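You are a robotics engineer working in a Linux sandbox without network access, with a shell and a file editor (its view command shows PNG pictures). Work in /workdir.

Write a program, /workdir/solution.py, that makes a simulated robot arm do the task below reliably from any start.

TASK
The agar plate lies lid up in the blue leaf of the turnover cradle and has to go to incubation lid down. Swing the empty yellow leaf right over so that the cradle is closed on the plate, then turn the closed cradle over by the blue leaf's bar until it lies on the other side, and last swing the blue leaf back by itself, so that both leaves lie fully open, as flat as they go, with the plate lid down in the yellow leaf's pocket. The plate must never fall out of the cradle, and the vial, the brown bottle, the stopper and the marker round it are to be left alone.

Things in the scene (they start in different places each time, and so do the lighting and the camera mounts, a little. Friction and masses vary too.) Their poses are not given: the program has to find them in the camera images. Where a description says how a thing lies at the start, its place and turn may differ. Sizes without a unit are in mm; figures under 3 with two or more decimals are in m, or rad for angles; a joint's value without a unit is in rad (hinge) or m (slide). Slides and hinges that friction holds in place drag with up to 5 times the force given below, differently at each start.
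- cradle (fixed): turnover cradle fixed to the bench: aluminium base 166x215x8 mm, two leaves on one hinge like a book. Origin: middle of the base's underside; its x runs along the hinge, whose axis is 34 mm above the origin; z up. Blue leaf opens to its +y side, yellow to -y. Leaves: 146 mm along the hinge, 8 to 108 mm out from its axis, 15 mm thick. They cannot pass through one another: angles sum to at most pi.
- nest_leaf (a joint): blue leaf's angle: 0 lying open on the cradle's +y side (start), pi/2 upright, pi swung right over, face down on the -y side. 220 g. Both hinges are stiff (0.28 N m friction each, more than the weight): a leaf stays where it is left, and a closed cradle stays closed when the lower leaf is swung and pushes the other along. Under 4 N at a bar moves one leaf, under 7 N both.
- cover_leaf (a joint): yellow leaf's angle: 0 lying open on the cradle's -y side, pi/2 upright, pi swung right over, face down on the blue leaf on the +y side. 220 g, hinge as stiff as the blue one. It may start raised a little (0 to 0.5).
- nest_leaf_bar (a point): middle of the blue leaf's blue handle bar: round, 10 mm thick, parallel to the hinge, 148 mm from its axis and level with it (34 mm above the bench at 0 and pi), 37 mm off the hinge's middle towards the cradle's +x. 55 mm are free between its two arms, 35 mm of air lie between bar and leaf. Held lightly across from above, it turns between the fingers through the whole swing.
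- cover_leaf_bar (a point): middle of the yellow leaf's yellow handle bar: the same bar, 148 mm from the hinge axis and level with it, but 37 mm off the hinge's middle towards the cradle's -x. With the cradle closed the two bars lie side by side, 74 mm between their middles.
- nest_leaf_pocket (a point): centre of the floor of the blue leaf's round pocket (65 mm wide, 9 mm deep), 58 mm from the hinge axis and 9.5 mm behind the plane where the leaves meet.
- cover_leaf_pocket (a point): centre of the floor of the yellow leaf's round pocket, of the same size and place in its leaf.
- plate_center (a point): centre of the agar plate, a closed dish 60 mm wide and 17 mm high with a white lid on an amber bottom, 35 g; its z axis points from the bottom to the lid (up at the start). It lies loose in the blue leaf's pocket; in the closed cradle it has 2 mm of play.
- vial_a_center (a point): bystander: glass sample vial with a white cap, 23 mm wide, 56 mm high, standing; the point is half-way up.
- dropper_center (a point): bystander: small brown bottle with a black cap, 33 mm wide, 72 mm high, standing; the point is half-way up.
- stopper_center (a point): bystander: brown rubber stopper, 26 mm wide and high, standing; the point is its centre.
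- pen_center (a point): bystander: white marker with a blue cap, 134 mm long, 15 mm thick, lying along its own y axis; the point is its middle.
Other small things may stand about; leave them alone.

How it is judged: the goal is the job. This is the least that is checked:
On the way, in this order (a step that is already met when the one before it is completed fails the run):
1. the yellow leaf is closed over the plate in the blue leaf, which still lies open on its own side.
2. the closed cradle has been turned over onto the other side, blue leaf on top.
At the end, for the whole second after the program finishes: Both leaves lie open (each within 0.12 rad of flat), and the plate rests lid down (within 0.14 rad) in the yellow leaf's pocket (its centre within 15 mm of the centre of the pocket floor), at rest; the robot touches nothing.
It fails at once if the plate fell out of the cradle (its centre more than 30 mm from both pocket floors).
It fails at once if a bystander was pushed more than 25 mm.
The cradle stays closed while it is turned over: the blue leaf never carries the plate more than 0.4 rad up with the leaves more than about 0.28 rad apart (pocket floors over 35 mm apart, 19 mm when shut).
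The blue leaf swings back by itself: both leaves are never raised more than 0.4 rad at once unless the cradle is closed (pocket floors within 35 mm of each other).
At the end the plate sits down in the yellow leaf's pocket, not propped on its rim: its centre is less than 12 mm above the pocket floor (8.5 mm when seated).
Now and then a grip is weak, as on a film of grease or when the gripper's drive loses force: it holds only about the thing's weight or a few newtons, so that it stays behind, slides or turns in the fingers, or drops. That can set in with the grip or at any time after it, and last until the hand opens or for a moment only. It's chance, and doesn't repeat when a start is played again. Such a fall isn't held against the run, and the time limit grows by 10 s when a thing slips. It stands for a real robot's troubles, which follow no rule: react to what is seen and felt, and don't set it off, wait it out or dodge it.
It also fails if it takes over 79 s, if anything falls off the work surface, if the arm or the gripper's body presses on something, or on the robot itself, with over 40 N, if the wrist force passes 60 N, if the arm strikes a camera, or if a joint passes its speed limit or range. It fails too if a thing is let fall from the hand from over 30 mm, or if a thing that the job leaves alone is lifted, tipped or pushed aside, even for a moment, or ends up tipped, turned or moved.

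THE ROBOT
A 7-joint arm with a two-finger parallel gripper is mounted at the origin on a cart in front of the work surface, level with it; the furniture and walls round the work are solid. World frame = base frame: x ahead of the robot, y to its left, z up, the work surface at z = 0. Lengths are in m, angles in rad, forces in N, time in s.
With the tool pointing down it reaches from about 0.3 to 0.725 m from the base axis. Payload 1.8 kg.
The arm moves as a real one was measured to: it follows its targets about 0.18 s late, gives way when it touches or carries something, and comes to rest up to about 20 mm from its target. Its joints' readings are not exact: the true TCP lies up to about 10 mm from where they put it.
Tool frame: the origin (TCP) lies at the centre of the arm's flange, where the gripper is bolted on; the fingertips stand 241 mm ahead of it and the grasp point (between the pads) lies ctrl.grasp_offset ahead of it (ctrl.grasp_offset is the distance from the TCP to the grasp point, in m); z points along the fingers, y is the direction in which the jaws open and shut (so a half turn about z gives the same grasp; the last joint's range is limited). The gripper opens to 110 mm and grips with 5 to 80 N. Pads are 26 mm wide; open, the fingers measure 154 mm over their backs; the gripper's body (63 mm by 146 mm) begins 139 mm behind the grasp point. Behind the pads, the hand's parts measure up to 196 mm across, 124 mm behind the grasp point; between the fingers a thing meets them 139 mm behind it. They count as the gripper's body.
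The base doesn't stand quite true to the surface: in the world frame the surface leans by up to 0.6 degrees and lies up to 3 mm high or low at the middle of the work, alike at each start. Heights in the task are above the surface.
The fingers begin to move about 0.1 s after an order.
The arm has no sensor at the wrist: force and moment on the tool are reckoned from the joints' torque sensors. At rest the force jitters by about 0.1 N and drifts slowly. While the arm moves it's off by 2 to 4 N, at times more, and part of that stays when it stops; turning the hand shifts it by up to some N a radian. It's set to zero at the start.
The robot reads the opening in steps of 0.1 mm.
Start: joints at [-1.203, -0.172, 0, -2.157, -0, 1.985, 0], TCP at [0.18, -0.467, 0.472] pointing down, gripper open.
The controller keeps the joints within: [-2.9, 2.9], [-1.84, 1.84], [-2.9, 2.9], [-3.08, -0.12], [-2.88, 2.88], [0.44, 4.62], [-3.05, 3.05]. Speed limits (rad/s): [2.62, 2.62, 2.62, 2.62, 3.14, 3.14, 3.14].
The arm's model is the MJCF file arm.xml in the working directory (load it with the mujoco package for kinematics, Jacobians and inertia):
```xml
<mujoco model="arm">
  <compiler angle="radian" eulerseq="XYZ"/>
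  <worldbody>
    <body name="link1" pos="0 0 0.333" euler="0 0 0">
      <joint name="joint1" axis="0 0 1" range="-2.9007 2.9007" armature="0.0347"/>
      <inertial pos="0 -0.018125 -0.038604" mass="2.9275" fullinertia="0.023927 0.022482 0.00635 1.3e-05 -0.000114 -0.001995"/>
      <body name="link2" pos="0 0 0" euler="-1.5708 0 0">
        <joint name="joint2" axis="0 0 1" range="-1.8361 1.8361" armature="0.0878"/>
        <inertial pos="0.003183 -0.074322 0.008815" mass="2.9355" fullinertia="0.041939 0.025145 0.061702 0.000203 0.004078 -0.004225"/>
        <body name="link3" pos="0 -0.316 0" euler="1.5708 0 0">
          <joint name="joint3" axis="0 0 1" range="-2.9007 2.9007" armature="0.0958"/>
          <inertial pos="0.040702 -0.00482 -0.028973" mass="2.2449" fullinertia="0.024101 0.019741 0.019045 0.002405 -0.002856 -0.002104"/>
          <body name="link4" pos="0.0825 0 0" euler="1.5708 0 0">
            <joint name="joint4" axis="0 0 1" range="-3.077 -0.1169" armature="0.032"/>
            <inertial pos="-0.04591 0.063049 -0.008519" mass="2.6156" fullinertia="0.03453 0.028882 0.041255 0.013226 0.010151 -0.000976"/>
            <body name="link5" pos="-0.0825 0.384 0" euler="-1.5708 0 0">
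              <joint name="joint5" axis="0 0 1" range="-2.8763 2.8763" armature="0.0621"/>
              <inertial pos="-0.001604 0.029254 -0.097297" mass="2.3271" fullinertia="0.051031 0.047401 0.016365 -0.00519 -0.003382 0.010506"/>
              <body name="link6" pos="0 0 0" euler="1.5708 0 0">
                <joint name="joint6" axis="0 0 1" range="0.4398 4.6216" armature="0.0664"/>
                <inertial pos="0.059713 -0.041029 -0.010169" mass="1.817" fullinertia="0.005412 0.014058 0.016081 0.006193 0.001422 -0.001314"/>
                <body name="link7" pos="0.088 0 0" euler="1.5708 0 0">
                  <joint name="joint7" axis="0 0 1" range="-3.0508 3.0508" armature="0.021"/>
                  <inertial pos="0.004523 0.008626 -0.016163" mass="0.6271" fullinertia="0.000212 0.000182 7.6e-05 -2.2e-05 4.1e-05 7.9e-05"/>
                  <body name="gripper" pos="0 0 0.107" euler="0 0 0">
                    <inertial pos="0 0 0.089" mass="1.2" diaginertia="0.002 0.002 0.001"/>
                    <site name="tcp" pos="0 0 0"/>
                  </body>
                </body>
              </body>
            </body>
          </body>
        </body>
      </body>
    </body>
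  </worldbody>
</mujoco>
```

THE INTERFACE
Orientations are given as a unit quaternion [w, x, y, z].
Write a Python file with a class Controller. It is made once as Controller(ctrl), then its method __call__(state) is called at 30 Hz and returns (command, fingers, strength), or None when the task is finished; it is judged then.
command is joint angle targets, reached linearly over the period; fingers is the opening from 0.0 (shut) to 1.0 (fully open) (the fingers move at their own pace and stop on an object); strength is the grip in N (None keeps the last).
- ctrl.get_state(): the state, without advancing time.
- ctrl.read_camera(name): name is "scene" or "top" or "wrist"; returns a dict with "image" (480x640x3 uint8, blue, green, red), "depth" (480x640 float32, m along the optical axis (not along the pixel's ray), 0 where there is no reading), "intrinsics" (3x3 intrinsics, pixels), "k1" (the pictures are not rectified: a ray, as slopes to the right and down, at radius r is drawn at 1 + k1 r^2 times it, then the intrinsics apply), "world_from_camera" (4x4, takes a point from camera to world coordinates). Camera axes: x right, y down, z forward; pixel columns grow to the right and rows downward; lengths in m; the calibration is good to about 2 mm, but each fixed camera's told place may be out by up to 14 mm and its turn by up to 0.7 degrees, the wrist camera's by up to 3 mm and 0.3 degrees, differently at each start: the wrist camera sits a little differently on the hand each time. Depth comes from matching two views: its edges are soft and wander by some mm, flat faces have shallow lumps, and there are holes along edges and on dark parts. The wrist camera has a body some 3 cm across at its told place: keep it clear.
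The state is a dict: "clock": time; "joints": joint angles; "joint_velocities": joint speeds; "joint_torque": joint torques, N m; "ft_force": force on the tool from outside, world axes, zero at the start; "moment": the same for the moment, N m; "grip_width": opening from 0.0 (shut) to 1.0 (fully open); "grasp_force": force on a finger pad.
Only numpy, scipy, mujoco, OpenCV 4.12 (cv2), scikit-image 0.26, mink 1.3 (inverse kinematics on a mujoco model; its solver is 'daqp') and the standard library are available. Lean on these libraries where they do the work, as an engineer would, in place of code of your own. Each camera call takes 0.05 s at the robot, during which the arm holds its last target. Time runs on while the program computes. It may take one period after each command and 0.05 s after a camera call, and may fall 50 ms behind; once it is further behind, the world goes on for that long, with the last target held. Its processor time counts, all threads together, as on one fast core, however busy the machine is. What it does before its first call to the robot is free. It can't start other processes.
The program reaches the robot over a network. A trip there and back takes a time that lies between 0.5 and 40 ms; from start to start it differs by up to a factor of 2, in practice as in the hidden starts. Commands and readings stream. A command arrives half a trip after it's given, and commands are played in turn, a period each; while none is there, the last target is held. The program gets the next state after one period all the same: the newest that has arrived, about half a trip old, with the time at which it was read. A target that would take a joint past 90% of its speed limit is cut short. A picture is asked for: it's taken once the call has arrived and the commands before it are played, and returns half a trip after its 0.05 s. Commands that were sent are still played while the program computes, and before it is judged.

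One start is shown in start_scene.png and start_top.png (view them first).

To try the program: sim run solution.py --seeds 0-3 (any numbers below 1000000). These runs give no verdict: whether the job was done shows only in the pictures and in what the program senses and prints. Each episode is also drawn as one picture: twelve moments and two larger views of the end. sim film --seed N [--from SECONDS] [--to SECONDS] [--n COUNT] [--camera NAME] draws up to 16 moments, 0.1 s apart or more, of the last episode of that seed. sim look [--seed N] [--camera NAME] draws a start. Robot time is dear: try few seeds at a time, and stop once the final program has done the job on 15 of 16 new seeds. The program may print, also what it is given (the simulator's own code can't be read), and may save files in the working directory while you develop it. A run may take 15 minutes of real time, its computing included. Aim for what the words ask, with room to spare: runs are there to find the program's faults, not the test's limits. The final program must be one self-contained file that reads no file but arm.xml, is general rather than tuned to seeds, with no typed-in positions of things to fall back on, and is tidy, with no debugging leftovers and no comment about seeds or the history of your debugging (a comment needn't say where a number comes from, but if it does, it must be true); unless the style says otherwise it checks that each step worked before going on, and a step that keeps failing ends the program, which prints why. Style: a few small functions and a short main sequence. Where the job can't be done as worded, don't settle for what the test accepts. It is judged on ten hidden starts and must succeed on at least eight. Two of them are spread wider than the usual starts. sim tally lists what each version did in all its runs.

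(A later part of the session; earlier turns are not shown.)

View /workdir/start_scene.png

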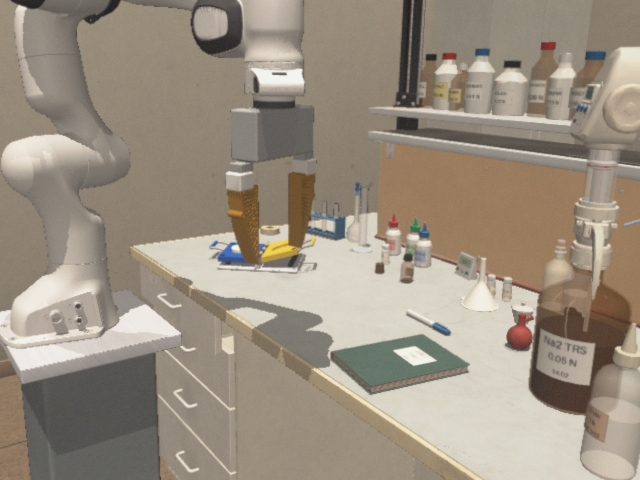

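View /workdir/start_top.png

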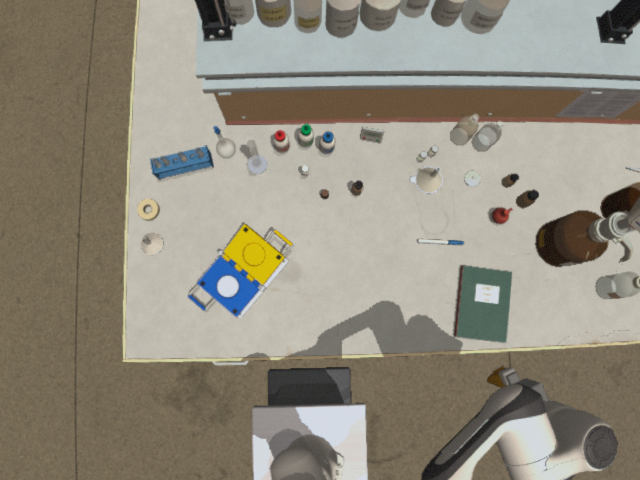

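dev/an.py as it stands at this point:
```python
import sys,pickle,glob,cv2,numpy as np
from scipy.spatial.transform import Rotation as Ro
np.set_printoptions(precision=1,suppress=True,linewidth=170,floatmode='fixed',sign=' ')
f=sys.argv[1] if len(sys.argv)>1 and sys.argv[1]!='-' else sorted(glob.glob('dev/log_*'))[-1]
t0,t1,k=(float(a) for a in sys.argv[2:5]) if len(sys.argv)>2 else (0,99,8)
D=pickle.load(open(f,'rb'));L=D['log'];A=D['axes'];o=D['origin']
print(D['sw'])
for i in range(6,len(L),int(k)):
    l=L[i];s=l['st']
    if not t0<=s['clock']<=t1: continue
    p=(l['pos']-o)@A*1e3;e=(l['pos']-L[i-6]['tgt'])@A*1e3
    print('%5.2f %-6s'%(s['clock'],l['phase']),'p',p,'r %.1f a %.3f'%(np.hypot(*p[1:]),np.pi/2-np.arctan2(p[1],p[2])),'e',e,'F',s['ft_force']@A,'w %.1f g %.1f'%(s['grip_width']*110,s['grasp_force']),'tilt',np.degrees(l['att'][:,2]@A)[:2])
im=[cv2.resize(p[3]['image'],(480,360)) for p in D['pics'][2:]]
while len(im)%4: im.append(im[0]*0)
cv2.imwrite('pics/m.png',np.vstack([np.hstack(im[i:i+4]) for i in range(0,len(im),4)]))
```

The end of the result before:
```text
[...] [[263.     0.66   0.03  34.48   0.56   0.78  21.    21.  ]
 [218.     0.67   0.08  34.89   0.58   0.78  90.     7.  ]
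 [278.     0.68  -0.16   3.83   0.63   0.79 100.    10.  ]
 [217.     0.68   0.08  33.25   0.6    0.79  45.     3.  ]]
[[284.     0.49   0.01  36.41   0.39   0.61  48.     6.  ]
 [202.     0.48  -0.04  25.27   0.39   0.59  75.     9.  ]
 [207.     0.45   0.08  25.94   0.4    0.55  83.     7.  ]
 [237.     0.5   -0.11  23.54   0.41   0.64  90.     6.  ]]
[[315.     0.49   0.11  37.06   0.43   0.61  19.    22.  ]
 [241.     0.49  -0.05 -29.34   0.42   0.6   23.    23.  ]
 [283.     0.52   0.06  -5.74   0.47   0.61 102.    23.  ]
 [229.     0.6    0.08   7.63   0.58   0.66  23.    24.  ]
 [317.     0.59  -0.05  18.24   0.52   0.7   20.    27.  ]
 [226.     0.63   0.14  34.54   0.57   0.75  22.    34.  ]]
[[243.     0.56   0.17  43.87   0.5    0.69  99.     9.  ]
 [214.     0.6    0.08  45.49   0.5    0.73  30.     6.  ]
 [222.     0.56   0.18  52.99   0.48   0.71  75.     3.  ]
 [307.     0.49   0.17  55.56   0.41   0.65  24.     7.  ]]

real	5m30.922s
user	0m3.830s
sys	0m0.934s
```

```bash
cd /workdir; cat > dev/fault.py <<'E'

_Logged = Controller
class Controller(_Logged):
    def __call__(s, st):
        r = super().__call__(st)
        if r is not None and s.phase == 'swing':
            _, y, z = s.cradle.local(s.arm.target); a = np.pi/2 - np.arctan2(y, z)
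            n = len(s.sw)
            if n in FAULTS and abs(a - s.sw[-1][1]) >= FAULTS[n]: r = (r[0], r[1], 5.0)
        return r
E
(cat solution.py dev/tail.py dev/fault.py; echo "FAULTS={1:0.4,3:2.0}") > dev/runA.py; (cat solution.py dev/tail.py dev/fault.py; echo "FAULTS={2:0.7,3:1.7}") > dev/runB.py
sim run dev/runA.py --seeds 217,307; sim run dev/runB.py --seeds 226,284; python dev/an2.py 4
```

```text
seed 217: ran (52.36 s, 0.2 s of it while the program computed)
  peaks (forces smoothed over 0.04 s; joint_speed as a share of its limit): {'wrist_N': 21.83, 'joint_speed': 0.4}
  printed:
      t=19.1 sweeps [-0.003, -0.003] err 3.6
      t=34.6 sweeps [3.144, 3.144] err 6.0
      t=50.9 sweeps [-0.002, 3.145] err 4.6
    Done: the plate lies lid down in the open cradle.
    dev/log_1799218551867.pkl [0.667 0.039 0.036] yaw 31
seed 307: ran (53.96 s, 0.07 s of it while the program computed)
  peaks (forces smoothed over 0.04 s; joint_speed as a share of its limit): {'wrist_N': 18.36, 'joint_speed': 0.35}
  printed:
      t=19.6 sweeps [-0.003, -0.002] err 6.2
      t=36.3 sweeps [3.142, 3.14] err 8.2
      t=52.5 sweeps [-0.004, 3.145] err 6.4
    Done: the plate lies lid down in the open cradle.
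    dev/log_1799218549865.pkl [0.487 0.13  0.035] yaw 54
seed 217 drawn, picture: /workdir/pics/film_8_217.png
seed 307 drawn, picture: /workdir/pics/film_8_307.png
2 run
seed 226: ran (66.45 s, 0.13 s of it while the program computed)
  peaks (forces smoothed over 0.04 s; joint_speed as a share of its limit): {'wrist_N': 20.96, 'joint_speed': 0.35}
  printed:
      t=18.3 sweeps [0.001, -0.004] err 2.0
    The blue leaf's bar has slipped from the grip.
      t=27.9 sweeps [0.588, 0.585] err 5.5
    The blue leaf is 2.55 rad short: taking its bar again.
    The blue leaf's bar has slipped from the grip.
      t=38.0 sweeps [2.397, 2.401] err 3.4
    The blue leaf is 0.74 rad short: taking its bar again.
      t=49.8 sweeps [3.142, 3.144] err 1.6
      t=65.0 sweeps [-0.0, 3.144] err 4.0
    Done: the plate lies lid down in the open cradle.
    dev/log_1799218609661.pkl [0.625 0.134 0.031] yaw 31
seed 284: ran (57.91 s, 0.12 s of it while the program computed)
  peaks (forces smoothed over 0.04 s; joint_speed as a share of its limit): {'wrist_N': 22.04, 'joint_speed': 0.38}
  printed:
      t=17.5 sweeps [-0.001, -0.005] err 2.7
    The blue leaf's bar has slipped from the grip.
      t=28.0 sweeps [1.489, 1.495] err 7.5
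    The blue leaf is 1.65 rad short: taking its bar again.
      t=41.1 sweeps [3.142, 3.143] err 5.1
      t=56.5 sweeps [-0.002, 3.142] err 5.5
    Done: the plate lies lid down in the open cradle.
    dev/log_1799218602425.pkl [ 0.488 -0.009  0.038] yaw 35
seed 226 drawn, picture: /workdir/pics/film_10_226.png
seed 284 drawn, picture: /workdir/pics/film_10_284.png
2 run
dev/log_1799218549865.pkl [487.3 130.   34.8] up [-0.9  1.2 57.3] hand-frame tilt [-0.5 -1.4 57.3]
   blue 602 r 147.11339721243692 x [ 8.1 65.5] hsv [109. 110. 111. 165. 175. 190. 100. 157. 162.] bar [110. 179. 114.]
   yellow 643 r 147.05619338649828 x [-67.1  -9. ] hsv [ 23.  25.  26. 129. 134. 151. 138. 198. 200.] bar [ 24. 139. 192.]
   r 145.41031668257133 154.44749823273844 x 3.4590452098763462 F [ -9.4  -6.3 -12.2] [ 2.9  8.8 15.7] w 6.773212669683258
   touches [(16.8, 'letgo', 1.3), (16.9, 'letgo', 2.4), (17.0, 'letgo', 3.0), (17.1, 'letgo', 3.1), (17.2, 'letgo', 2.0), (49.7, 'letgo', 2.3), (49.8, 'letgo', 2.5), (49.9, 'letgo', 2.6), (50.0, 'letgo', 2.7), (50.1, 'letgo', 1.4)]
dev/log_1799218551867.pkl [667.5  39.2  36.5] up [-0.5  1.6 57.3] hand-frame tilt [-0.3 -1.6 57.3]
   blue 657 r 146.67987265812147 x [ 9.5 67. ] hsv [108.  108.  110.  142.6 154.  198.   87.  182.  191. ] bar [109. 170. 165.]
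   yellow 875 r 147.32575514747242 x [-69.7 -10.1] hsv [ 22.  23.  24. 131. 152. 162. 111. 123. 209.] bar [ 24. 136. 203.]
   r 146.855182798221 154.06520919367065 x 4.697321207497975 F [ -7.4 -10.  -15.3] [ 7.2 11.3 19.4] w 6.773212669683258
   touches [(16.4, 'letgo', 1.6), (16.5, 'letgo', 2.0), (16.6, 'letgo', 2.1), (16.7, 'letgo', 2.1), (16.8, 'letgo', 0.9), (22.9, 'take', 0.0), (22.9, 'take', 0.0), (32.0, 'letgo', 0.0), (32.1, 'letgo', 0.0), (32.2, 'letgo', 0.0), (32.4, 'letgo', 0.0), (32.5, 'letgo', 0.0), (32.5, 'letgo', 0.0), (32.6, 'letgo', 0.0), (38.5, 'take', 0.1), (38.6, 'take', 0.0), (38.7, 'take', 0.0), (38.8, 'take', 0.0), (38.9, 'take', 0.0), (39.0, 'take', 0.0), (39.1, 'take', 0.0), (48.1, 'letgo', 2.5), (48.2, 'letgo', 2.5), (48.4, 'letgo', 2.6), (48.5, 'letgo', 2.3), (48.5, 'letgo', 0.0)]
dev/log_1799218602425.pkl [488.1  -8.7  38.2] up [-0.3  1.4 57.3] hand-frame tilt [-0.6 -1.3 57.3]
   blue 614 r 147.37476945904726 x [ 8.6 66.1] hsv [106. 107. 110. 132. 142. 183. 118. 206. 207.] bar [108. 166. 187.]
   yellow 819 r 146.67689792616494 x [-66.3  -7.6] hsv [ 23.  24.  31. 120. 145. 154. 135. 165. 205.] bar [ 23. 147. 165.]
   r 145.92452313252207 157.22939925814597 x 4.228616273336199 F [ -2.3 -12.7 -14.4] [ 6.  10.  17.5] w 6.773212669683258
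   touches []
dev/log_1799218609661.pkl [625.3 133.8  31. ] up [-0.9  1.5 57.3] hand-frame tilt [-0.  -1.7 57.3]
   blue 563 r 147.11508647403784 x [ 8.5 66.2] hsv [106. 107. 109. 132. 160. 178. 104. 131. 197.] bar [107. 162. 173.]
   yellow 759 r 149.93347565035748 x [-68.7  -8. ] hsv [ 22.  22.  25. 132. 150. 157. 138. 162. 211.] bar [ 25. 134. 209.]
   r 146.90456567838234 161.71468783653796 x 1.8786058649549187 F [ -2.6 -10.9 -15.4] [ 5.4 10.7 19.5] w 5.268054298642534
   touches [(21.6, 'take', 0.0), (21.7, 'take', 0.2), (21.8, 'take', 0.1), (21.9, 'take', 0.3), (22.0, 'take', 0.3), (47.0, 'letgo', 0.1), (47.1, 'letgo', 0.1), (47.2, 'letgo', 0.1), (47.3, 'letgo', 0.1), (47.4, 'letgo', 0.0), (47.5, 'letgo', 0.0), (47.6, 'letgo', 0.0), (54.3, 'take', 0.0)]
```

```bash
cd /workdir; python dev/an.py dev/log_1799218549865.pkl 12.5 18 4; python dev/an.py dev/log_1799218609661.pkl 20.5 37.5 5
```

View /workdir/pics/m.png

```text
[('yellow', np.float64(3.019556694506284), 0.0, 8.5083, array([-2.8, -3.0, -1.0])), ('blue', np.float64(-0.0029637997104172698), 3.141592653589793, 25.3333, array([-3.5, -3.1, -0.9])), ('blue', np.float64(3.1423024326749163), 0.0, 41.2667, array([-3.0, -2.5,  0.2]))]
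12.51 swing  p [-35.2  98.5 119.6] r 154.9 a 0.882 e [-1.0  1.0  0.4] F [-0.3 -1.1  3.5] w 8.0 g 5.0 tilt [ 0.2  1.3]
12.64 swing  p [-35.0 109.1 110.2] r 155.1 a 0.790 e [-0.7  0.8 -0.0] F [ 0.4 -0.6  3.0] w 8.0 g 5.0 tilt [ 0.5  1.2]
12.78 swing  p [-34.8 118.5 100.5] r 155.4 a 0.703 e [-0.6  1.2  0.5] F [ 1.3 -0.9  1.7] w 8.0 g 5.0 tilt [ 0.7  1.2]
12.91 swing  p [-34.9 125.9  91.8] r 155.9 a 0.630 e [-1.4  0.7  2.2] F [ 1.5 -1.5  1.3] w 8.1 g 5.0 tilt [ 1.0  1.0]
13.04 swing  p [-34.9 131.8  83.7] r 156.1 a 0.566 e [-2.0  0.3  4.7] F [ 1.6 -0.5  1.5] w 8.0 g 5.0 tilt [ 1.3  0.9]
13.18 swing  p [-34.8 137.3  74.4] r 156.2 a 0.496 e [-2.1  0.6  5.7] F [ 2.4 -0.1  2.2] w 8.0 g 5.0 tilt [ 1.2  0.9]
13.31 swing  p [-34.6 142.8  63.4] r 156.3 a 0.418 e [-2.4  1.0  4.4] F [ 1.9  0.5  3.0] w 8.0 g 5.0 tilt [ 0.9  1.1]
13.44 swing  p [-34.4 147.6  51.5] r 156.3 a 0.336 e [-2.5  1.9  1.8] F [ 1.4  0.3  2.8] w 8.0 g 5.0 tilt [ 0.5  1.4]
13.57 swing  p [-34.3 151.1  40.1] r 156.4 a 0.260 e [-2.0  2.2 -0.8] F [ 0.7  1.1  1.5] w 8.0 g 5.0 tilt [ 0.2  1.6]
13.71 swing  p [-34.2 153.5  30.3] r 156.5 a 0.195 e [-1.3  2.5 -2.4] F [ 0.5  1.5  1.4] w 8.0 g 5.0 tilt [-0.0  1.7]
13.84 swing  p [-34.1 155.0  22.5] r 156.6 a 0.144 e [-1.1  2.3 -2.8] F [ 0.5  1.3  2.3] w 8.0 g 5.0 tilt [-0.0  1.7]
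13.97 swing  p [-34.0 155.8  16.5] r 156.7 a 0.105 e [-0.8  2.0 -2.3] F [ 0.4  2.1  1.9] w 8.0 g 5.0 tilt [ 0.1  1.7]
14.11 swing  p [-33.9 156.3  11.8] r 156.8 a 0.076 e [-0.7  2.0 -1.3] F [ 0.6  3.0  1.7] w 8.0 g 5.0 tilt [ 0.2  1.6]
14.24 swing  p [-33.9 156.7   8.0] r 156.9 a 0.051 e [-0.5  1.3 -0.4] F [ 0.6  3.1  2.1] w 8.0 g 5.0 tilt [ 0.3  1.5]
14.38 swing  p [-33.8 156.9   4.9] r 156.9 a 0.031 e [-0.6  0.9  0.1] F [ 0.7  2.7  1.9] w 8.0 g 5.0 tilt [ 0.4  1.5]
14.51 swing  p [-33.7 156.9   2.3] r 156.9 a 0.015 e [-0.5  0.8  0.2] F [ 0.1  3.3  4.7] w 8.1 g 5.0 tilt [ 0.5  1.5]
14.64 swing  p [-33.7 157.0   2.0] r 157.0 a 0.013 e [-0.5  1.0  1.5] F [-0.3  3.4  6.1] w 8.1 g 5.0 tilt [ 0.5  1.5]
14.78 swing  p [-33.7 156.9   2.0] r 157.0 a 0.013 e [-0.1  0.7  2.0] F [-0.2  3.4  6.2] w 8.1 g 5.0 tilt [ 0.5  1.5]
14.91 swing  p [-33.6 156.9   1.9] r 156.9 a 0.012 e [ 0.2  0.6  3.1] F [-0.5  3.8  7.1] w 8.1 g 5.0 tilt [ 0.5  1.5]
15.04 swing  p [-33.5 156.9   1.5] r 157.0 a 0.009 e [ 0.4  0.6  4.3] F [-1.1  3.9  9.0] w 8.1 g 5.0 tilt [ 0.6  1.4]
15.18 swing  p [-33.6 157.0   0.6] r 157.0 a 0.004 e [ 0.5  0.5  5.0] F [-1.3  3.9  9.4] w 8.1 g 5.0 tilt [ 0.7  1.4]
15.31 swing  p [-33.9 157.1  -1.7] r 157.1 a -0.011 e [ 0.6  0.7  4.3] F [-1.7  4.1  9.4] w 8.1 g 5.0 tilt [ 0.7  1.4]
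15.44 swing  p [-34.4 157.3  -5.1] r 157.4 a -0.032 e [ 0.3  1.0  2.5] F [-1.8  4.6  9.1] w 8.1 g 5.0 tilt [ 0.6  1.4]
15.57 swing  p [-35.0 157.5  -8.8] r 157.7 a -0.056 e [-0.1  1.1  0.4] F [-2.3  4.8  9.5] w 8.1 g 5.0 tilt [ 0.5  1.5]
15.71 swing  p [-35.5 157.6 -12.0] r 158.1 a -0.076 e [-0.3  1.2 -1.1] F [-2.1  4.3  9.4] w 8.1 g 5.0 tilt [ 0.4  1.5]
15.84 swing  p [-35.8 157.8 -14.1] r 158.4 a -0.089 e [-0.4  1.4 -2.0] F [-2.0  4.2  9.4] w 8.2 g 5.0 tilt [ 0.4  1.5]
15.97 swing  p [-35.9 157.8 -14.5] r 158.4 a -0.091 e [-0.4  1.7 -2.5] F [-2.6  4.5  9.9] w 8.2 g 5.3 tilt [ 0.3  1.5]
16.11 letgo  p [-35.9 157.8 -14.5] r 158.4 a -0.091 e [-0.4  1.7 -2.5] F [-2.6  4.5 10.0] w 8.2 g 5.3 tilt [ 0.3  1.5]
16.24 letgo  p [-35.8 157.8 -14.5] r 158.5 a -0.091 e [-0.1  1.7 -2.4] F [-3.4  5.6 11.5] w 6.8 g 30.1 tilt [ 0.3  1.5]
16.38 letgo  p [-35.8 157.9 -14.5] r 158.5 a -0.091 e [-0.1  1.7 -2.4] F [-3.5  5.3 11.5] w 6.8 g 30.1 tilt [ 0.3  1.5]
16.51 letgo  p [-35.8 157.9 -14.4] r 158.6 a -0.091 e [-0.0  1.7 -2.4] F [-4.0  3.4  8.8] w 6.8 g 30.1 tilt [ 0.4  1.5]
16.64 letgo  p [-35.7 157.9 -14.3] r 158.6 a -0.091 e [ 0.1  1.8 -2.3] F [-4.6  2.2  6.9] w 6.8 g 30.0 tilt [ 0.4  1.5]
16.77 letgo  p [-35.8 158.0 -14.4] r 158.7 a -0.091 e [-0.0  1.8 -2.4] F [-4.3  2.2  1.0] w 18.4 g 0.9 tilt [ 0.4  1.5]
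16.91 letgo  p [-35.6 159.0 -14.5] r 159.6 a -0.091 e [ 0.1  1.0 -0.2] F [-6.1  4.1  3.9] w 31.2 g 2.9 tilt [ 0.3  1.5]
17.04 letgo  p [-35.4 159.4 -14.5] r 160.0 a -0.091 e [ 0.3  1.5 -0.2] F [-6.1  3.6  3.9] w 31.9 g 3.0 tilt [ 0.3  1.5]
17.18 letgo  p [-35.5 159.4 -14.5] r 160.1 a -0.091 e [ 0.2  1.5 -1.1] F [-5.5  3.7  4.0] w 31.9 g 3.1 tilt [ 0.3  1.6]
17.31 letgo  p [-35.7 159.5 -13.6] r 160.1 a -0.085 e [ 0.0  1.8 -7.4] F [-4.4  1.0 -1.4] w 32.0 g 0.0 tilt [ 0.3  1.6]
17.44 letgo  p [-36.2 159.6  -7.8] r 159.8 a -0.049 e [ -0.4   2.2 -14.4] F [-4.3  0.7 -1.8] w 32.0 g 0.0 tilt [ 0.1  1.7]
17.57 letgo  p [-35.7 158.9   7.5] r 159.1 a 0.047 e [  0.3   1.9 -14.9] F [-4.1  0.6 -1.4] w 32.0 g 0.0 tilt [-0.1  1.8]
17.71 letgo  p [-34.5 157.6  29.7] r 160.4 a 0.186 e [ 1.6  1.0 -8.1] F [-2.7  1.1 -0.6] w 32.0 g 0.0 tilt [ 0.1  1.7]
17.84 look   p [-34.4 156.5  51.2] r 164.6 a 0.316 e [ 1.7  0.1  1.8] F [-3.6  0.2  0.5] w 32.0 g 0.0 tilt [ 0.6  1.5]
17.98 look   p [-35.2 155.9  65.0] r 168.9 a 0.395 e [ 1.0 -0.3 10.1] F [-3.4  1.2  0.8] w 32.0 g 0.0 tilt [ 1.1  1.2]
[('yellow', np.float64(2.744711115252249), 0.0, 8.7083, array([ 2.0, -1.9,  0.8])), ('blue', np.float64(0.0006718007564785466), 3.141592653589793, 22.5, array([ 1.6, -2.8, -0.1])), ('blue', np.float64(0.5875408979968755), 3.141592653589793, 31.7333, array([ 3.0, -1.8, -0.7])), ('blue', np.float64(2.3973982215091603), 3.141592653589793, 42.8333, array([ 2.1, -2.0, -1.0])), ('blue', np.float64(3.142402122597325), 0.0, 54.725, array([ 2.5, -2.0,  0.2]))]
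20.50 take   p [  41.3  147.2   54.2] r 156.9 a 0.353 e [ 4.3 -1.2 -0.8] F [-0.0 -2.9 -0.4] w 32.0 g 0.0 tilt [ 0.4  1.6]
20.67 take   p [  41.6  146.4   54.5] r 156.3 a 0.356 e [ 4.7 -2.0  1.1] F [-0.0 -2.3 -0.2] w 32.0 g 0.0 tilt [ 0.4  1.5]
20.83 take   p [  40.6  146.6   51.9] r 155.5 a 0.340 e [ 3.6 -2.0  3.3] F [ 0.4 -2.3 -0.4] w 32.0 g 0.0 tilt [ 0.2  1.5]
21.00 take   p [  38.8  147.0   45.1] r 153.8 a 0.298 e [ 1.8 -1.8  3.8] F [ 0.7 -1.7 -0.6] w 32.0 g 0.0 tilt [-0.3  1.6]
21.17 take   p [  39.4  147.2   34.8] r 151.3 a 0.232 e [ 2.4 -1.9  2.5] F [ 1.1 -2.2 -0.9] w 32.0 g 0.0 tilt [-0.3  1.6]
21.33 take   p [  39.3  147.6   22.4] r 149.2 a 0.151 e [ 2.3 -1.8 -0.4] F [ 0.3 -1.3 -0.0] w 32.0 g 0.0 tilt [-0.2  1.6]
21.50 take   p [  38.1  148.4   11.4] r 148.8 a 0.077 e [ 1.1 -1.3 -2.4] F [ 0.5 -2.8 -0.3] w 32.0 g 0.0 tilt [-0.1  1.6]
21.67 take   p [  36.9  149.7    4.2] r 149.8 a 0.028 e [-0.1 -0.1 -2.3] F [-0.1 -2.7 -0.0] w 32.0 g 0.4 tilt [-0.1  1.6]
21.83 take   p [  36.7  151.3    1.5] r 151.3 a 0.010 e [-0.3  1.4 -0.3] F [-0.0 -3.4 -0.3] w 32.0 g 0.1 tilt [ 0.0  1.7]
22.00 take   p [  36.7  151.5    0.9] r 151.5 a 0.006 e [-0.3  1.5  0.8] F [-0.1 -3.3 -0.2] w 32.0 g 0.3 tilt [ 0.1  1.7]
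22.17 take   p [  36.7  151.5    0.9] r 151.5 a 0.006 e [-0.3  1.5  0.8] F [ 0.2 -3.7 -0.5] w 20.4 g 0.0 tilt [ 0.1  1.7]
22.33 take   p [  36.7  153.5    0.8] r 153.5 a 0.005 e [-0.3  3.5  0.7] F [-1.8 -2.1  2.6] w 6.8 g 30.0 tilt [ 0.0  1.7]
22.50 swing  p [  36.7  153.5    0.8] r 153.5 a 0.005 e [-0.3  3.5  0.7] F [-1.7 -1.6  2.9] w 6.8 g 30.0 tilt [ 0.0  1.7]
22.67 swing  p [  36.7  153.5    0.8] r 153.5 a 0.005 e [-0.3  3.5  0.7] F [-1.7 -1.8  2.9] w 6.8 g 30.0 tilt [ 0.0  1.7]
22.83 swing  p [  36.7  153.5    0.8] r 153.5 a 0.005 e [ 1.1 -1.2 -0.1] F [-1.7 -1.8  2.8] w 6.8 g 30.0 tilt [ 0.0  1.7]
23.00 swing  p [  36.8  153.5    0.8] r 153.5 a 0.005 e [ 1.1 -1.1 -2.5] F [-1.5 -1.7  2.0] w 6.8 g 30.0 tilt [ 0.0  1.7]
23.17 swing  p [  36.8  153.5    1.0] r 153.5 a 0.006 e [ 1.1 -1.0 -6.4] F [-1.2 -1.6 -1.1] w 6.8 g 30.0 tilt [ 0.1  1.7]
23.33 swing  p [  36.9  153.5    1.2] r 153.5 a 0.008 e [  1.0  -0.7 -11.7] F [-0.5 -1.4 -5.7] w 6.8 g 30.0 tilt [ 0.1  1.7]
23.50 swing  p [  37.0  153.5    1.5] r 153.5 a 0.010 e [  0.7   0.3 -18.4] F [  1.2  -1.3 -12.5] w 6.8 g 30.0 tilt [ 0.1  1.7]
23.67 swing  p [  37.0  153.4    4.6] r 153.4 a 0.030 e [ -0.1   2.4 -23.7] F [  3.0  -1.1 -15.1] w 6.8 g 30.0 tilt [ 0.1  1.7]
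23.83 swing  p [  37.0  151.8   19.7] r 153.0 a 0.129 e [ -1.6   4.4 -17.8] F [  3.0  -0.7 -14.4] w 6.8 g 30.0 tilt [-0.0  1.7]
24.00 swing  p [  36.9  146.3   43.3] r 152.6 a 0.288 e [-1.9  2.7 -4.9] F [  3.0  -1.9 -14.7] w 6.8 g 30.0 tilt [-0.1  1.6]
24.17 swing  p [  36.8  138.1   64.2] r 152.3 a 0.435 e [-2.4  0.4  5.2] F [  3.0  -1.3 -14.5] w 6.9 g 30.0 tilt [ 0.1  1.6]
24.33 swing  p [  36.7  131.2   77.0] r 152.1 a 0.531 e [-2.7  0.5  6.5] F [  3.2   0.9 -14.3] w 6.9 g 29.9 tilt [ 0.1  1.6]
24.50 swing  p [  36.8  126.0   84.7] r 151.9 a 0.592 e [-2.7  3.5  2.5] F [  2.6   2.8 -14.5] w 6.8 g 29.9 tilt [-0.1  1.6]
24.67 swing  p [  35.6  124.1   99.0] r 158.8 a 0.673 e [-3.7 11.0  4.8] F [ 1.1  6.4 -8.2] w 8.5 g 5.0 tilt [-0.5  1.9]
24.83 letgo  p [  37.3  114.9  120.5] r 166.5 a 0.809 e [-1.0 10.7 12.3] F [ 0.6 -1.3 -1.5] w 1.3 g 0.0 tilt [ 0.1  1.9]
25.00 letgo  p [  38.9   85.2  143.3] r 166.7 a 1.034 e [ 1.2 -9.6 24.7] F [ 0.8 -4.1  1.2] w 0.4 g 0.0 tilt [ 1.3  1.6]
25.17 letgo  p [  38.0   77.8  145.8] r 165.3 a 1.081 e [  0.3 -17.0  27.2] F [ 0.5 -1.9 -0.1] w 0.4 g 0.0 tilt [ 1.5  1.5]
25.33 letgo  p [  37.8   78.4  144.4] r 164.3 a 1.073 e [  0.1 -16.4  25.8] F [ 1.1 -2.2  0.4] w 0.4 g 0.0 tilt [ 1.4  1.5]
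25.50 letgo  p [  37.3   78.6  142.4] r 162.7 a 1.067 e [-0.5  0.2 -2.3] F [ 0.9 -2.5  0.4] w 21.7 g 0.0 tilt [ 1.2  1.5]
25.67 letgo  p [  37.2   78.6  141.8] r 162.1 a 1.064 e [-0.7  0.3 -2.9] F [ 0.9 -2.5  0.5] w 31.7 g 0.0 tilt [ 1.1  1.6]
25.83 letgo  p [  37.2   78.9  141.8] r 162.3 a 1.063 e [-0.6  0.6 -3.2] F [ 0.5 -2.6  0.7] w 32.0 g 0.0 tilt [ 1.1  1.6]
26.00 letgo  p [  39.0   79.2  144.1] r 164.5 a 1.068 e [ 1.2  1.1 -8.6] F [ 0.3 -2.6 -0.3] w 32.0 g 0.0 tilt [ 1.4  1.5]
26.17 letgo  p [  40.2   79.3  157.7] r 176.6 a 1.105 e [  2.3   1.7 -10.9] F [-0.0 -2.7 -1.0] w 32.0 g 0.0 tilt [ 1.2  1.6]
26.33 letgo  p [  38.9   79.2  181.8] r 198.3 a 1.160 e [ 1.0  2.0 -4.1] F [ 0.6 -2.2 -0.0] w 32.0 g 0.0 tilt [ 0.8  1.7]
26.50 look   p [  37.4   78.8  203.3] r 218.0 a 1.201 e [-0.4  2.0  5.7] F [ 0.4 -3.3 -0.3] w 32.0 g 0.0 tilt [ 0.5  1.8]
26.67 look   p [  36.8   77.2  209.9] r 223.7 a 1.218 e [-0.1  1.6 10.2] F [ 0.6 -2.5 -0.5] w 32.0 g 0.0 tilt [ 0.4  1.8]
26.83 look   p [  32.8   66.7  208.0] r 218.4 a 1.261 e [ 5.3  3.3  7.8] F [ 1.6 -1.9  0.9] w 32.0 g 0.0 tilt [ 0.1  1.8]
27.00 look   p [  18.9   42.3  201.4] r 205.8 a 1.364 e [ 8.9  1.8  0.5] F [ 2.1 -2.0 -0.4] w 32.0 g 0.0 tilt [-0.7  2.0]
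27.17 look   p [ -5.4  10.7 197.5] r 197.8 a 1.517 e [ 5.8 -2.1 -4.4] F [ 0.5 -3.9 -1.1] w 32.0 g 0.0 tilt [-1.3  2.2]
27.33 look   p [-30.7 -17.7 199.6] r 200.4 a 1.659 e [ 0.2 -4.9 -3.1] F [ 0.9 -4.6 -1.1] w 32.0 g 0.0 tilt [-0.9  2.1]
27.50 look   p [-50.0 -33.3 204.0] r 206.7 a 1.733 e [-6.0 -3.4  0.7] F [ 0.5 -4.6 -1.1] w 32.0 g 0.0 tilt [-0.3  1.9]
27.67 look   p [-57.1 -34.1 206.3] r 209.1 a 1.735 e [-9.6  0.2  2.9] F [-0.1 -3.4 -0.0] w 32.0 g 0.0 tilt [ 0.1  1.7]
27.83 look   p [-55.7 -30.5 205.6] r 207.9 a 1.718 e [-8.2  3.9  2.2] F [ 0.4 -3.5 -0.2] w 32.0 g 0.0 tilt [ 0.3  1.6]
28.07 take   p [-54.6 -29.3 205.3] r 207.4 a 1.712 e [-7.1  5.1  1.9] F [ 0.1 -3.5  0.3] w 32.0 g 0.0 tilt [ 0.4  1.6]
28.23 take   p [-53.2 -27.9 203.1] r 205.0 a 1.707 e [-7.4  3.2  1.0] F [ 0.1 -3.9  0.5] w 32.0 g 0.0 tilt [ 0.4  1.7]
28.40 take   p [-46.5 -19.0 196.7] r 197.6 a 1.667 e [-7.5 -0.7 -0.1] F [-0.2 -3.5  0.3] w 32.0 g 0.0 tilt [ 0.3  1.7]
28.57 take   p [-32.5   1.0 187.6] r 187.6 a 1.565 e [-4.5 -1.7 -0.6] F [ 0.8 -3.7  0.7] w 32.0 g 0.0 tilt [ 0.1  1.8]
28.73 take   p [-14.7  30.1 176.3] r 178.9 a 1.402 e [-0.5  0.9 -1.0] F [ 1.3 -2.7  0.9] w 32.0 g 0.0 tilt [ 0.1  1.8]
28.90 take   p [   2.4   61.8  164.2] r 175.4 a 1.211 e [ 1.6  4.0 -1.3] F [ 1.3 -2.8 -0.1] w 32.0 g 0.0 tilt [ 0.0  1.8]
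29.07 take   p [  16.5   90.1  152.8] r 177.4 a 1.038 e [ 1.6  5.1 -1.5] F [ 1.3 -1.7  0.9] w 32.0 g 0.0 tilt [-0.0  1.9]
29.23 take   p [  27.5  111.1  143.6] r 181.5 a 0.912 e [ 0.8  3.8 -1.6] F [ 1.4 -1.7  0.4] w 32.0 g 0.0 tilt [-0.1  1.8]
29.40 take   p [  35.0  123.7  137.5] r 185.0 a 0.838 e [ 0.7  1.7 -1.6] F [ 1.1 -2.2 -0.5] w 32.0 g 0.0 tilt [-0.1  1.7]
29.57 take   p [  38.6  127.5  135.3] r 186.0 a 0.815 e [ 1.6  0.5 -1.7] F [ 1.5 -2.4  0.2] w 32.0 g 0.0 tilt [-0.1  1.7]
29.73 take   p [  39.6  125.4  136.2] r 185.1 a 0.827 e [ 2.6 -1.7 -0.8] F [ 1.6 -2.4  0.7] w 32.0 g 0.0 tilt [ 0.1  1.6]
29.90 take   p [  39.6  124.3  136.4] r 184.5 a 0.832 e [ 2.7 -2.8  1.0] F [ 1.8 -2.2  0.3] w 32.0 g 0.0 tilt [ 0.1  1.5]
30.07 take   p [  39.9  124.3  135.1] r 183.6 a 0.827 e [ 2.9 -2.9  4.5] F [ 1.6 -2.4  0.3] w 32.0 g 0.0 tilt [ 0.1  1.5]
30.23 take   p [  41.1  124.4  129.0] r 179.2 a 0.803 e [ 4.1 -3.0  5.7] F [ 2.0 -2.9  0.7] w 32.0 g 0.0 tilt [ 0.1  1.5]
30.40 take   p [  40.6  125.4  116.9] r 171.5 a 0.750 e [ 3.6 -2.3  2.6] F [ 1.9 -3.3  0.3] w 32.0 g 0.0 tilt [ 0.1  1.5]
30.57 take   p [  38.7  126.8  103.5] r 163.7 a 0.684 e [ 1.7 -1.2 -1.3] F [ 0.8 -3.2 -0.5] w 32.0 g 0.0 tilt [-0.1  1.6]
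30.73 take   p [  36.9  128.3   92.9] r 158.4 a 0.627 e [-0.1 -0.0 -2.9] F [ 1.1 -3.2 -0.5] w 32.0 g 0.0 tilt [-0.1  1.6]
30.90 take   p [  35.9  129.3   86.5] r 155.5 a 0.590 e [-1.1  0.8 -2.0] F [ 1.7 -3.1 -0.9] w 32.0 g 0.0 tilt [-0.1  1.6]
31.07 take   p [  35.8  129.6   83.3] r 154.1 a 0.571 e [-1.2  1.0 -0.4] F [ 1.5 -2.7 -1.0] w 32.0 g 0.0 tilt [-0.0  1.6]
31.23 take   p [  36.2  129.6   82.4] r 153.6 a 0.566 e [-0.8  0.9  0.3] F [ 1.6 -3.1 -0.7] w 32.0 g 0.0 tilt [ 0.0  1.6]
31.40 take   p [  36.3  129.6   82.4] r 153.6 a 0.566 e [-0.7  0.9  0.3] F [ 1.7 -2.9 -0.7] w 20.4 g 0.0 tilt [ 0.0  1.6]
31.57 take   p [  36.4  126.6   82.1] r 150.9 a 0.575 e [-0.6 -2.1  0.0] F [-1.4 -4.0  2.7] w 6.8 g 30.0 tilt [ 0.1  1.3]
31.73 swing  p [  36.4  126.6   82.1] r 150.9 a 0.575 e [-0.6 -2.1  0.0] F [-1.5 -3.9  2.2] w 6.8 g 30.0 tilt [ 0.1  1.3]
31.90 swing  p [  36.4  126.5   82.1] r 150.8 a 0.575 e [-0.6 -2.1  0.0] F [-1.5 -3.2  2.3] w 6.8 g 30.0 tilt [ 0.1  1.3]
32.07 swing  p [  36.4  126.5   82.1] r 150.8 a 0.575 e [ 1.9 -0.3 -1.3] F [-1.4 -3.1  2.3] w 6.8 g 30.0 tilt [ 0.1  1.3]
32.23 swing  p [  36.4  126.4   82.1] r 150.8 a 0.576 e [ 1.9  0.9 -3.7] F [-1.1 -2.2  0.7] w 6.8 g 30.0 tilt [ 0.1  1.3]
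32.40 swing  p [  36.4  126.3   82.2] r 150.7 a 0.577 e [ 1.8  3.4 -7.5] F [ 0.1 -0.6 -2.4] w 6.8 g 30.0 tilt [ 0.1  1.4]
32.57 swing  p [  36.4  126.1   82.5] r 150.7 a 0.580 e [  1.3   7.4 -12.3] F [ 1.7  0.9 -5.3] w 6.8 g 30.0 tilt [ 0.1  1.7]
32.73 swing  p [  36.3  125.4   83.4] r 150.6 a 0.587 e [ -0.0  12.9 -17.0] F [  4.0   4.1 -11.8] w 6.8 g 30.0 tilt [ 0.2  2.2]
32.90 swing  p [  36.3  119.8   90.5] r 150.1 a 0.647 e [ -1.9  15.8 -15.3] F [  2.0   6.0 -11.6] w 6.8 g 30.0 tilt [-0.2  2.6]
33.07 swing  p [  36.2  107.6  104.2] r 149.8 a 0.769 e [-2.0 12.4 -8.7] F [  3.0   5.5 -10.8] w 6.8 g 30.0 tilt [-0.5  2.7]
33.23 swing  p [  36.1   90.9  118.9] r 149.7 a 0.918 e [-1.6  6.3 -0.9] F [  2.2   5.1 -12.6] w 6.8 g 30.0 tilt [-0.3  2.7]
33.40 swing  p [  36.1   75.1  129.5] r 149.7 a 1.045 e [-1.8  2.9  3.4] F [  3.3   5.9 -10.6] w 6.8 g 30.0 tilt [-0.0  2.6]
33.57 swing  p [  36.1   62.7  136.0] r 149.7 a 1.139 e [-2.1  4.3  4.5] F [  2.9   7.0 -10.6] w 6.8 g 30.0 tilt [ 0.1  2.6]
33.73 swing  p [  36.0   50.3  141.2] r 149.9 a 1.229 e [-2.0  6.9  4.8] F [  3.5   6.4 -11.6] w 6.8 g 30.0 tilt [ 0.3  2.4]
33.90 swing  p [  35.9   35.6  145.6] r 149.9 a 1.331 e [-2.8  8.5  6.4] F [ 4.0  8.4 -8.9] w 6.8 g 30.0 tilt [ 0.5  2.4]
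34.07 swing  p [  35.9   18.8  148.9] r 150.0 a 1.445 e [-2.7  8.8  8.3] F [ 3.1  9.6 -6.7] w 6.8 g 30.0 tilt [ 0.4  2.4]
34.23 swing  p [ 35.8  -0.0 150.2] r 150.2 a 1.571 e [-2.8  7.5  9.3] F [ 4.2  9.6 -4.7] w 6.8 g 30.0 tilt [ 0.2  2.4]
34.40 swing  p [ 35.7 -20.8 148.7] r 150.2 a 1.710 e [-3.0  4.7  9.3] F [ 3.2 10.3 -2.9] w 6.8 g 30.0 tilt [ 0.1  2.3]
34.57 swing  p [ 35.7 -42.2 144.0] r 150.1 a 1.856 e [-2.6  0.9  9.1] F [  2.2  10.3   0.6] w 6.8 g 30.0 tilt [ 0.1  2.0]
34.73 swing  p [ 35.5 -61.5 136.7] r 149.9 a 1.993 e [-2.2 -1.4  8.5] F [  3.3  10.1   1.4] w 6.8 g 30.1 tilt [-0.1  1.7]
34.90 swing  p [ 35.4 -77.9 127.7] r 149.6 a 2.119 e [-2.8 -2.3  8.4] F [ 2.1  9.7  3.7] w 6.8 g 30.1 tilt [-0.3  1.6]
35.07 letgo  p [ 34.9 -94.9 116.6] r 150.4 a 2.254 e [-2.9 -5.3  7.9] F [ 5.2 12.3 -1.8] w 9.2 g 7.9 tilt [-0.4  1.3]
35.23 letgo  p [  35.2 -107.0  103.4] r 148.8 a 2.373 e [-2.1 -6.8  3.4] F [ 3.9  6.5  4.9] w 6.8 g 30.3 tilt [-0.5  1.0]
35.40 letgo  p [  35.4 -108.0  101.8] r 148.4 a 2.386 e [-1.9 -7.8  1.8] F [ 0.4  3.3  5.1] w 6.8 g 30.2 tilt [-0.5  1.0]
35.57 letgo  p [  35.6 -107.6  101.8] r 148.1 a 2.384 e [-1.7 -7.4  1.8] F [-0.1 -0.9  4.1] w 6.8 g 30.2 tilt [-0.5  1.1]
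35.73 letgo  p [  35.5 -107.5  101.2] r 147.6 a 2.386 e [-0.1  0.2 -0.6] F [ 1.2 -1.9  0.6] w 25.3 g 0.0 tilt [-0.5  1.1]
35.90 letgo  p [  34.9 -107.2   99.0] r 145.9 a 2.396 e [-0.7  0.5 -2.8] F [ 1.7 -3.0  0.4] w 31.8 g 0.0 tilt [-0.7  1.2]
36.07 letgo  p [  34.8 -107.1   98.6] r 145.5 a 2.398 e [-0.8  0.6 -3.5] F [ 1.7 -3.1  0.6] w 32.0 g 0.0 tilt [-0.7  1.2]
36.23 letgo  p [  35.8 -107.6  100.6] r 147.3 a 2.390 e [ 0.2  0.3 -9.3] F [ 1.0 -3.1 -0.3] w 32.0 g 0.0 tilt [-0.5  1.1]
36.40 letgo  p [  38.1 -109.2  114.0] r 157.8 a 2.335 e [  2.5  -0.8 -11.7] F [ 1.3 -3.1 -0.1] w 32.0 g 0.0 tilt [-0.1  0.9]
36.57 letgo  p [  37.1 -109.6  138.3] r 176.5 a 2.241 e [ 1.6 -0.7 -4.7] F [ 1.5 -3.0  0.1] w 32.0 g 0.0 tilt [-0.0  0.8]
36.73 look   p [  34.7 -110.2  160.5] r 194.7 a 2.173 e [-0.8 -1.0  5.8] F [ 0.5 -3.3  0.3] w 32.0 g 0.0 tilt [ 0.0  0.8]
36.90 look   p [  33.3 -110.1  167.9] r 200.8 a 2.151 e [-1.2 -1.7 10.6] F [ 1.1 -3.1 -0.5] w 32.0 g 0.0 tilt [ 0.1  1.0]
37.07 look   p [  30.6 -105.3  166.6] r 197.1 a 2.135 e [ 6.5 -6.3  3.4] F [ 2.0 -4.0 -0.6] w 32.0 g 0.0 tilt [-0.1  1.5]
37.23 look   p [ 15.9 -90.1 169.2] r 191.7 a 2.060 e [10.7 -8.2 -4.7] F [ 1.1 -3.3 -1.3] w 32.0 g 0.0 tilt [-0.9  2.3]
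37.40 look   p [ -6.5 -68.6 182.4] r 194.9 a 1.930 e [10.6 -6.8 -4.0] F [ 1.8 -3.5 -1.2] w 32.0 g 0.0 tilt [-0.9  2.5]
```

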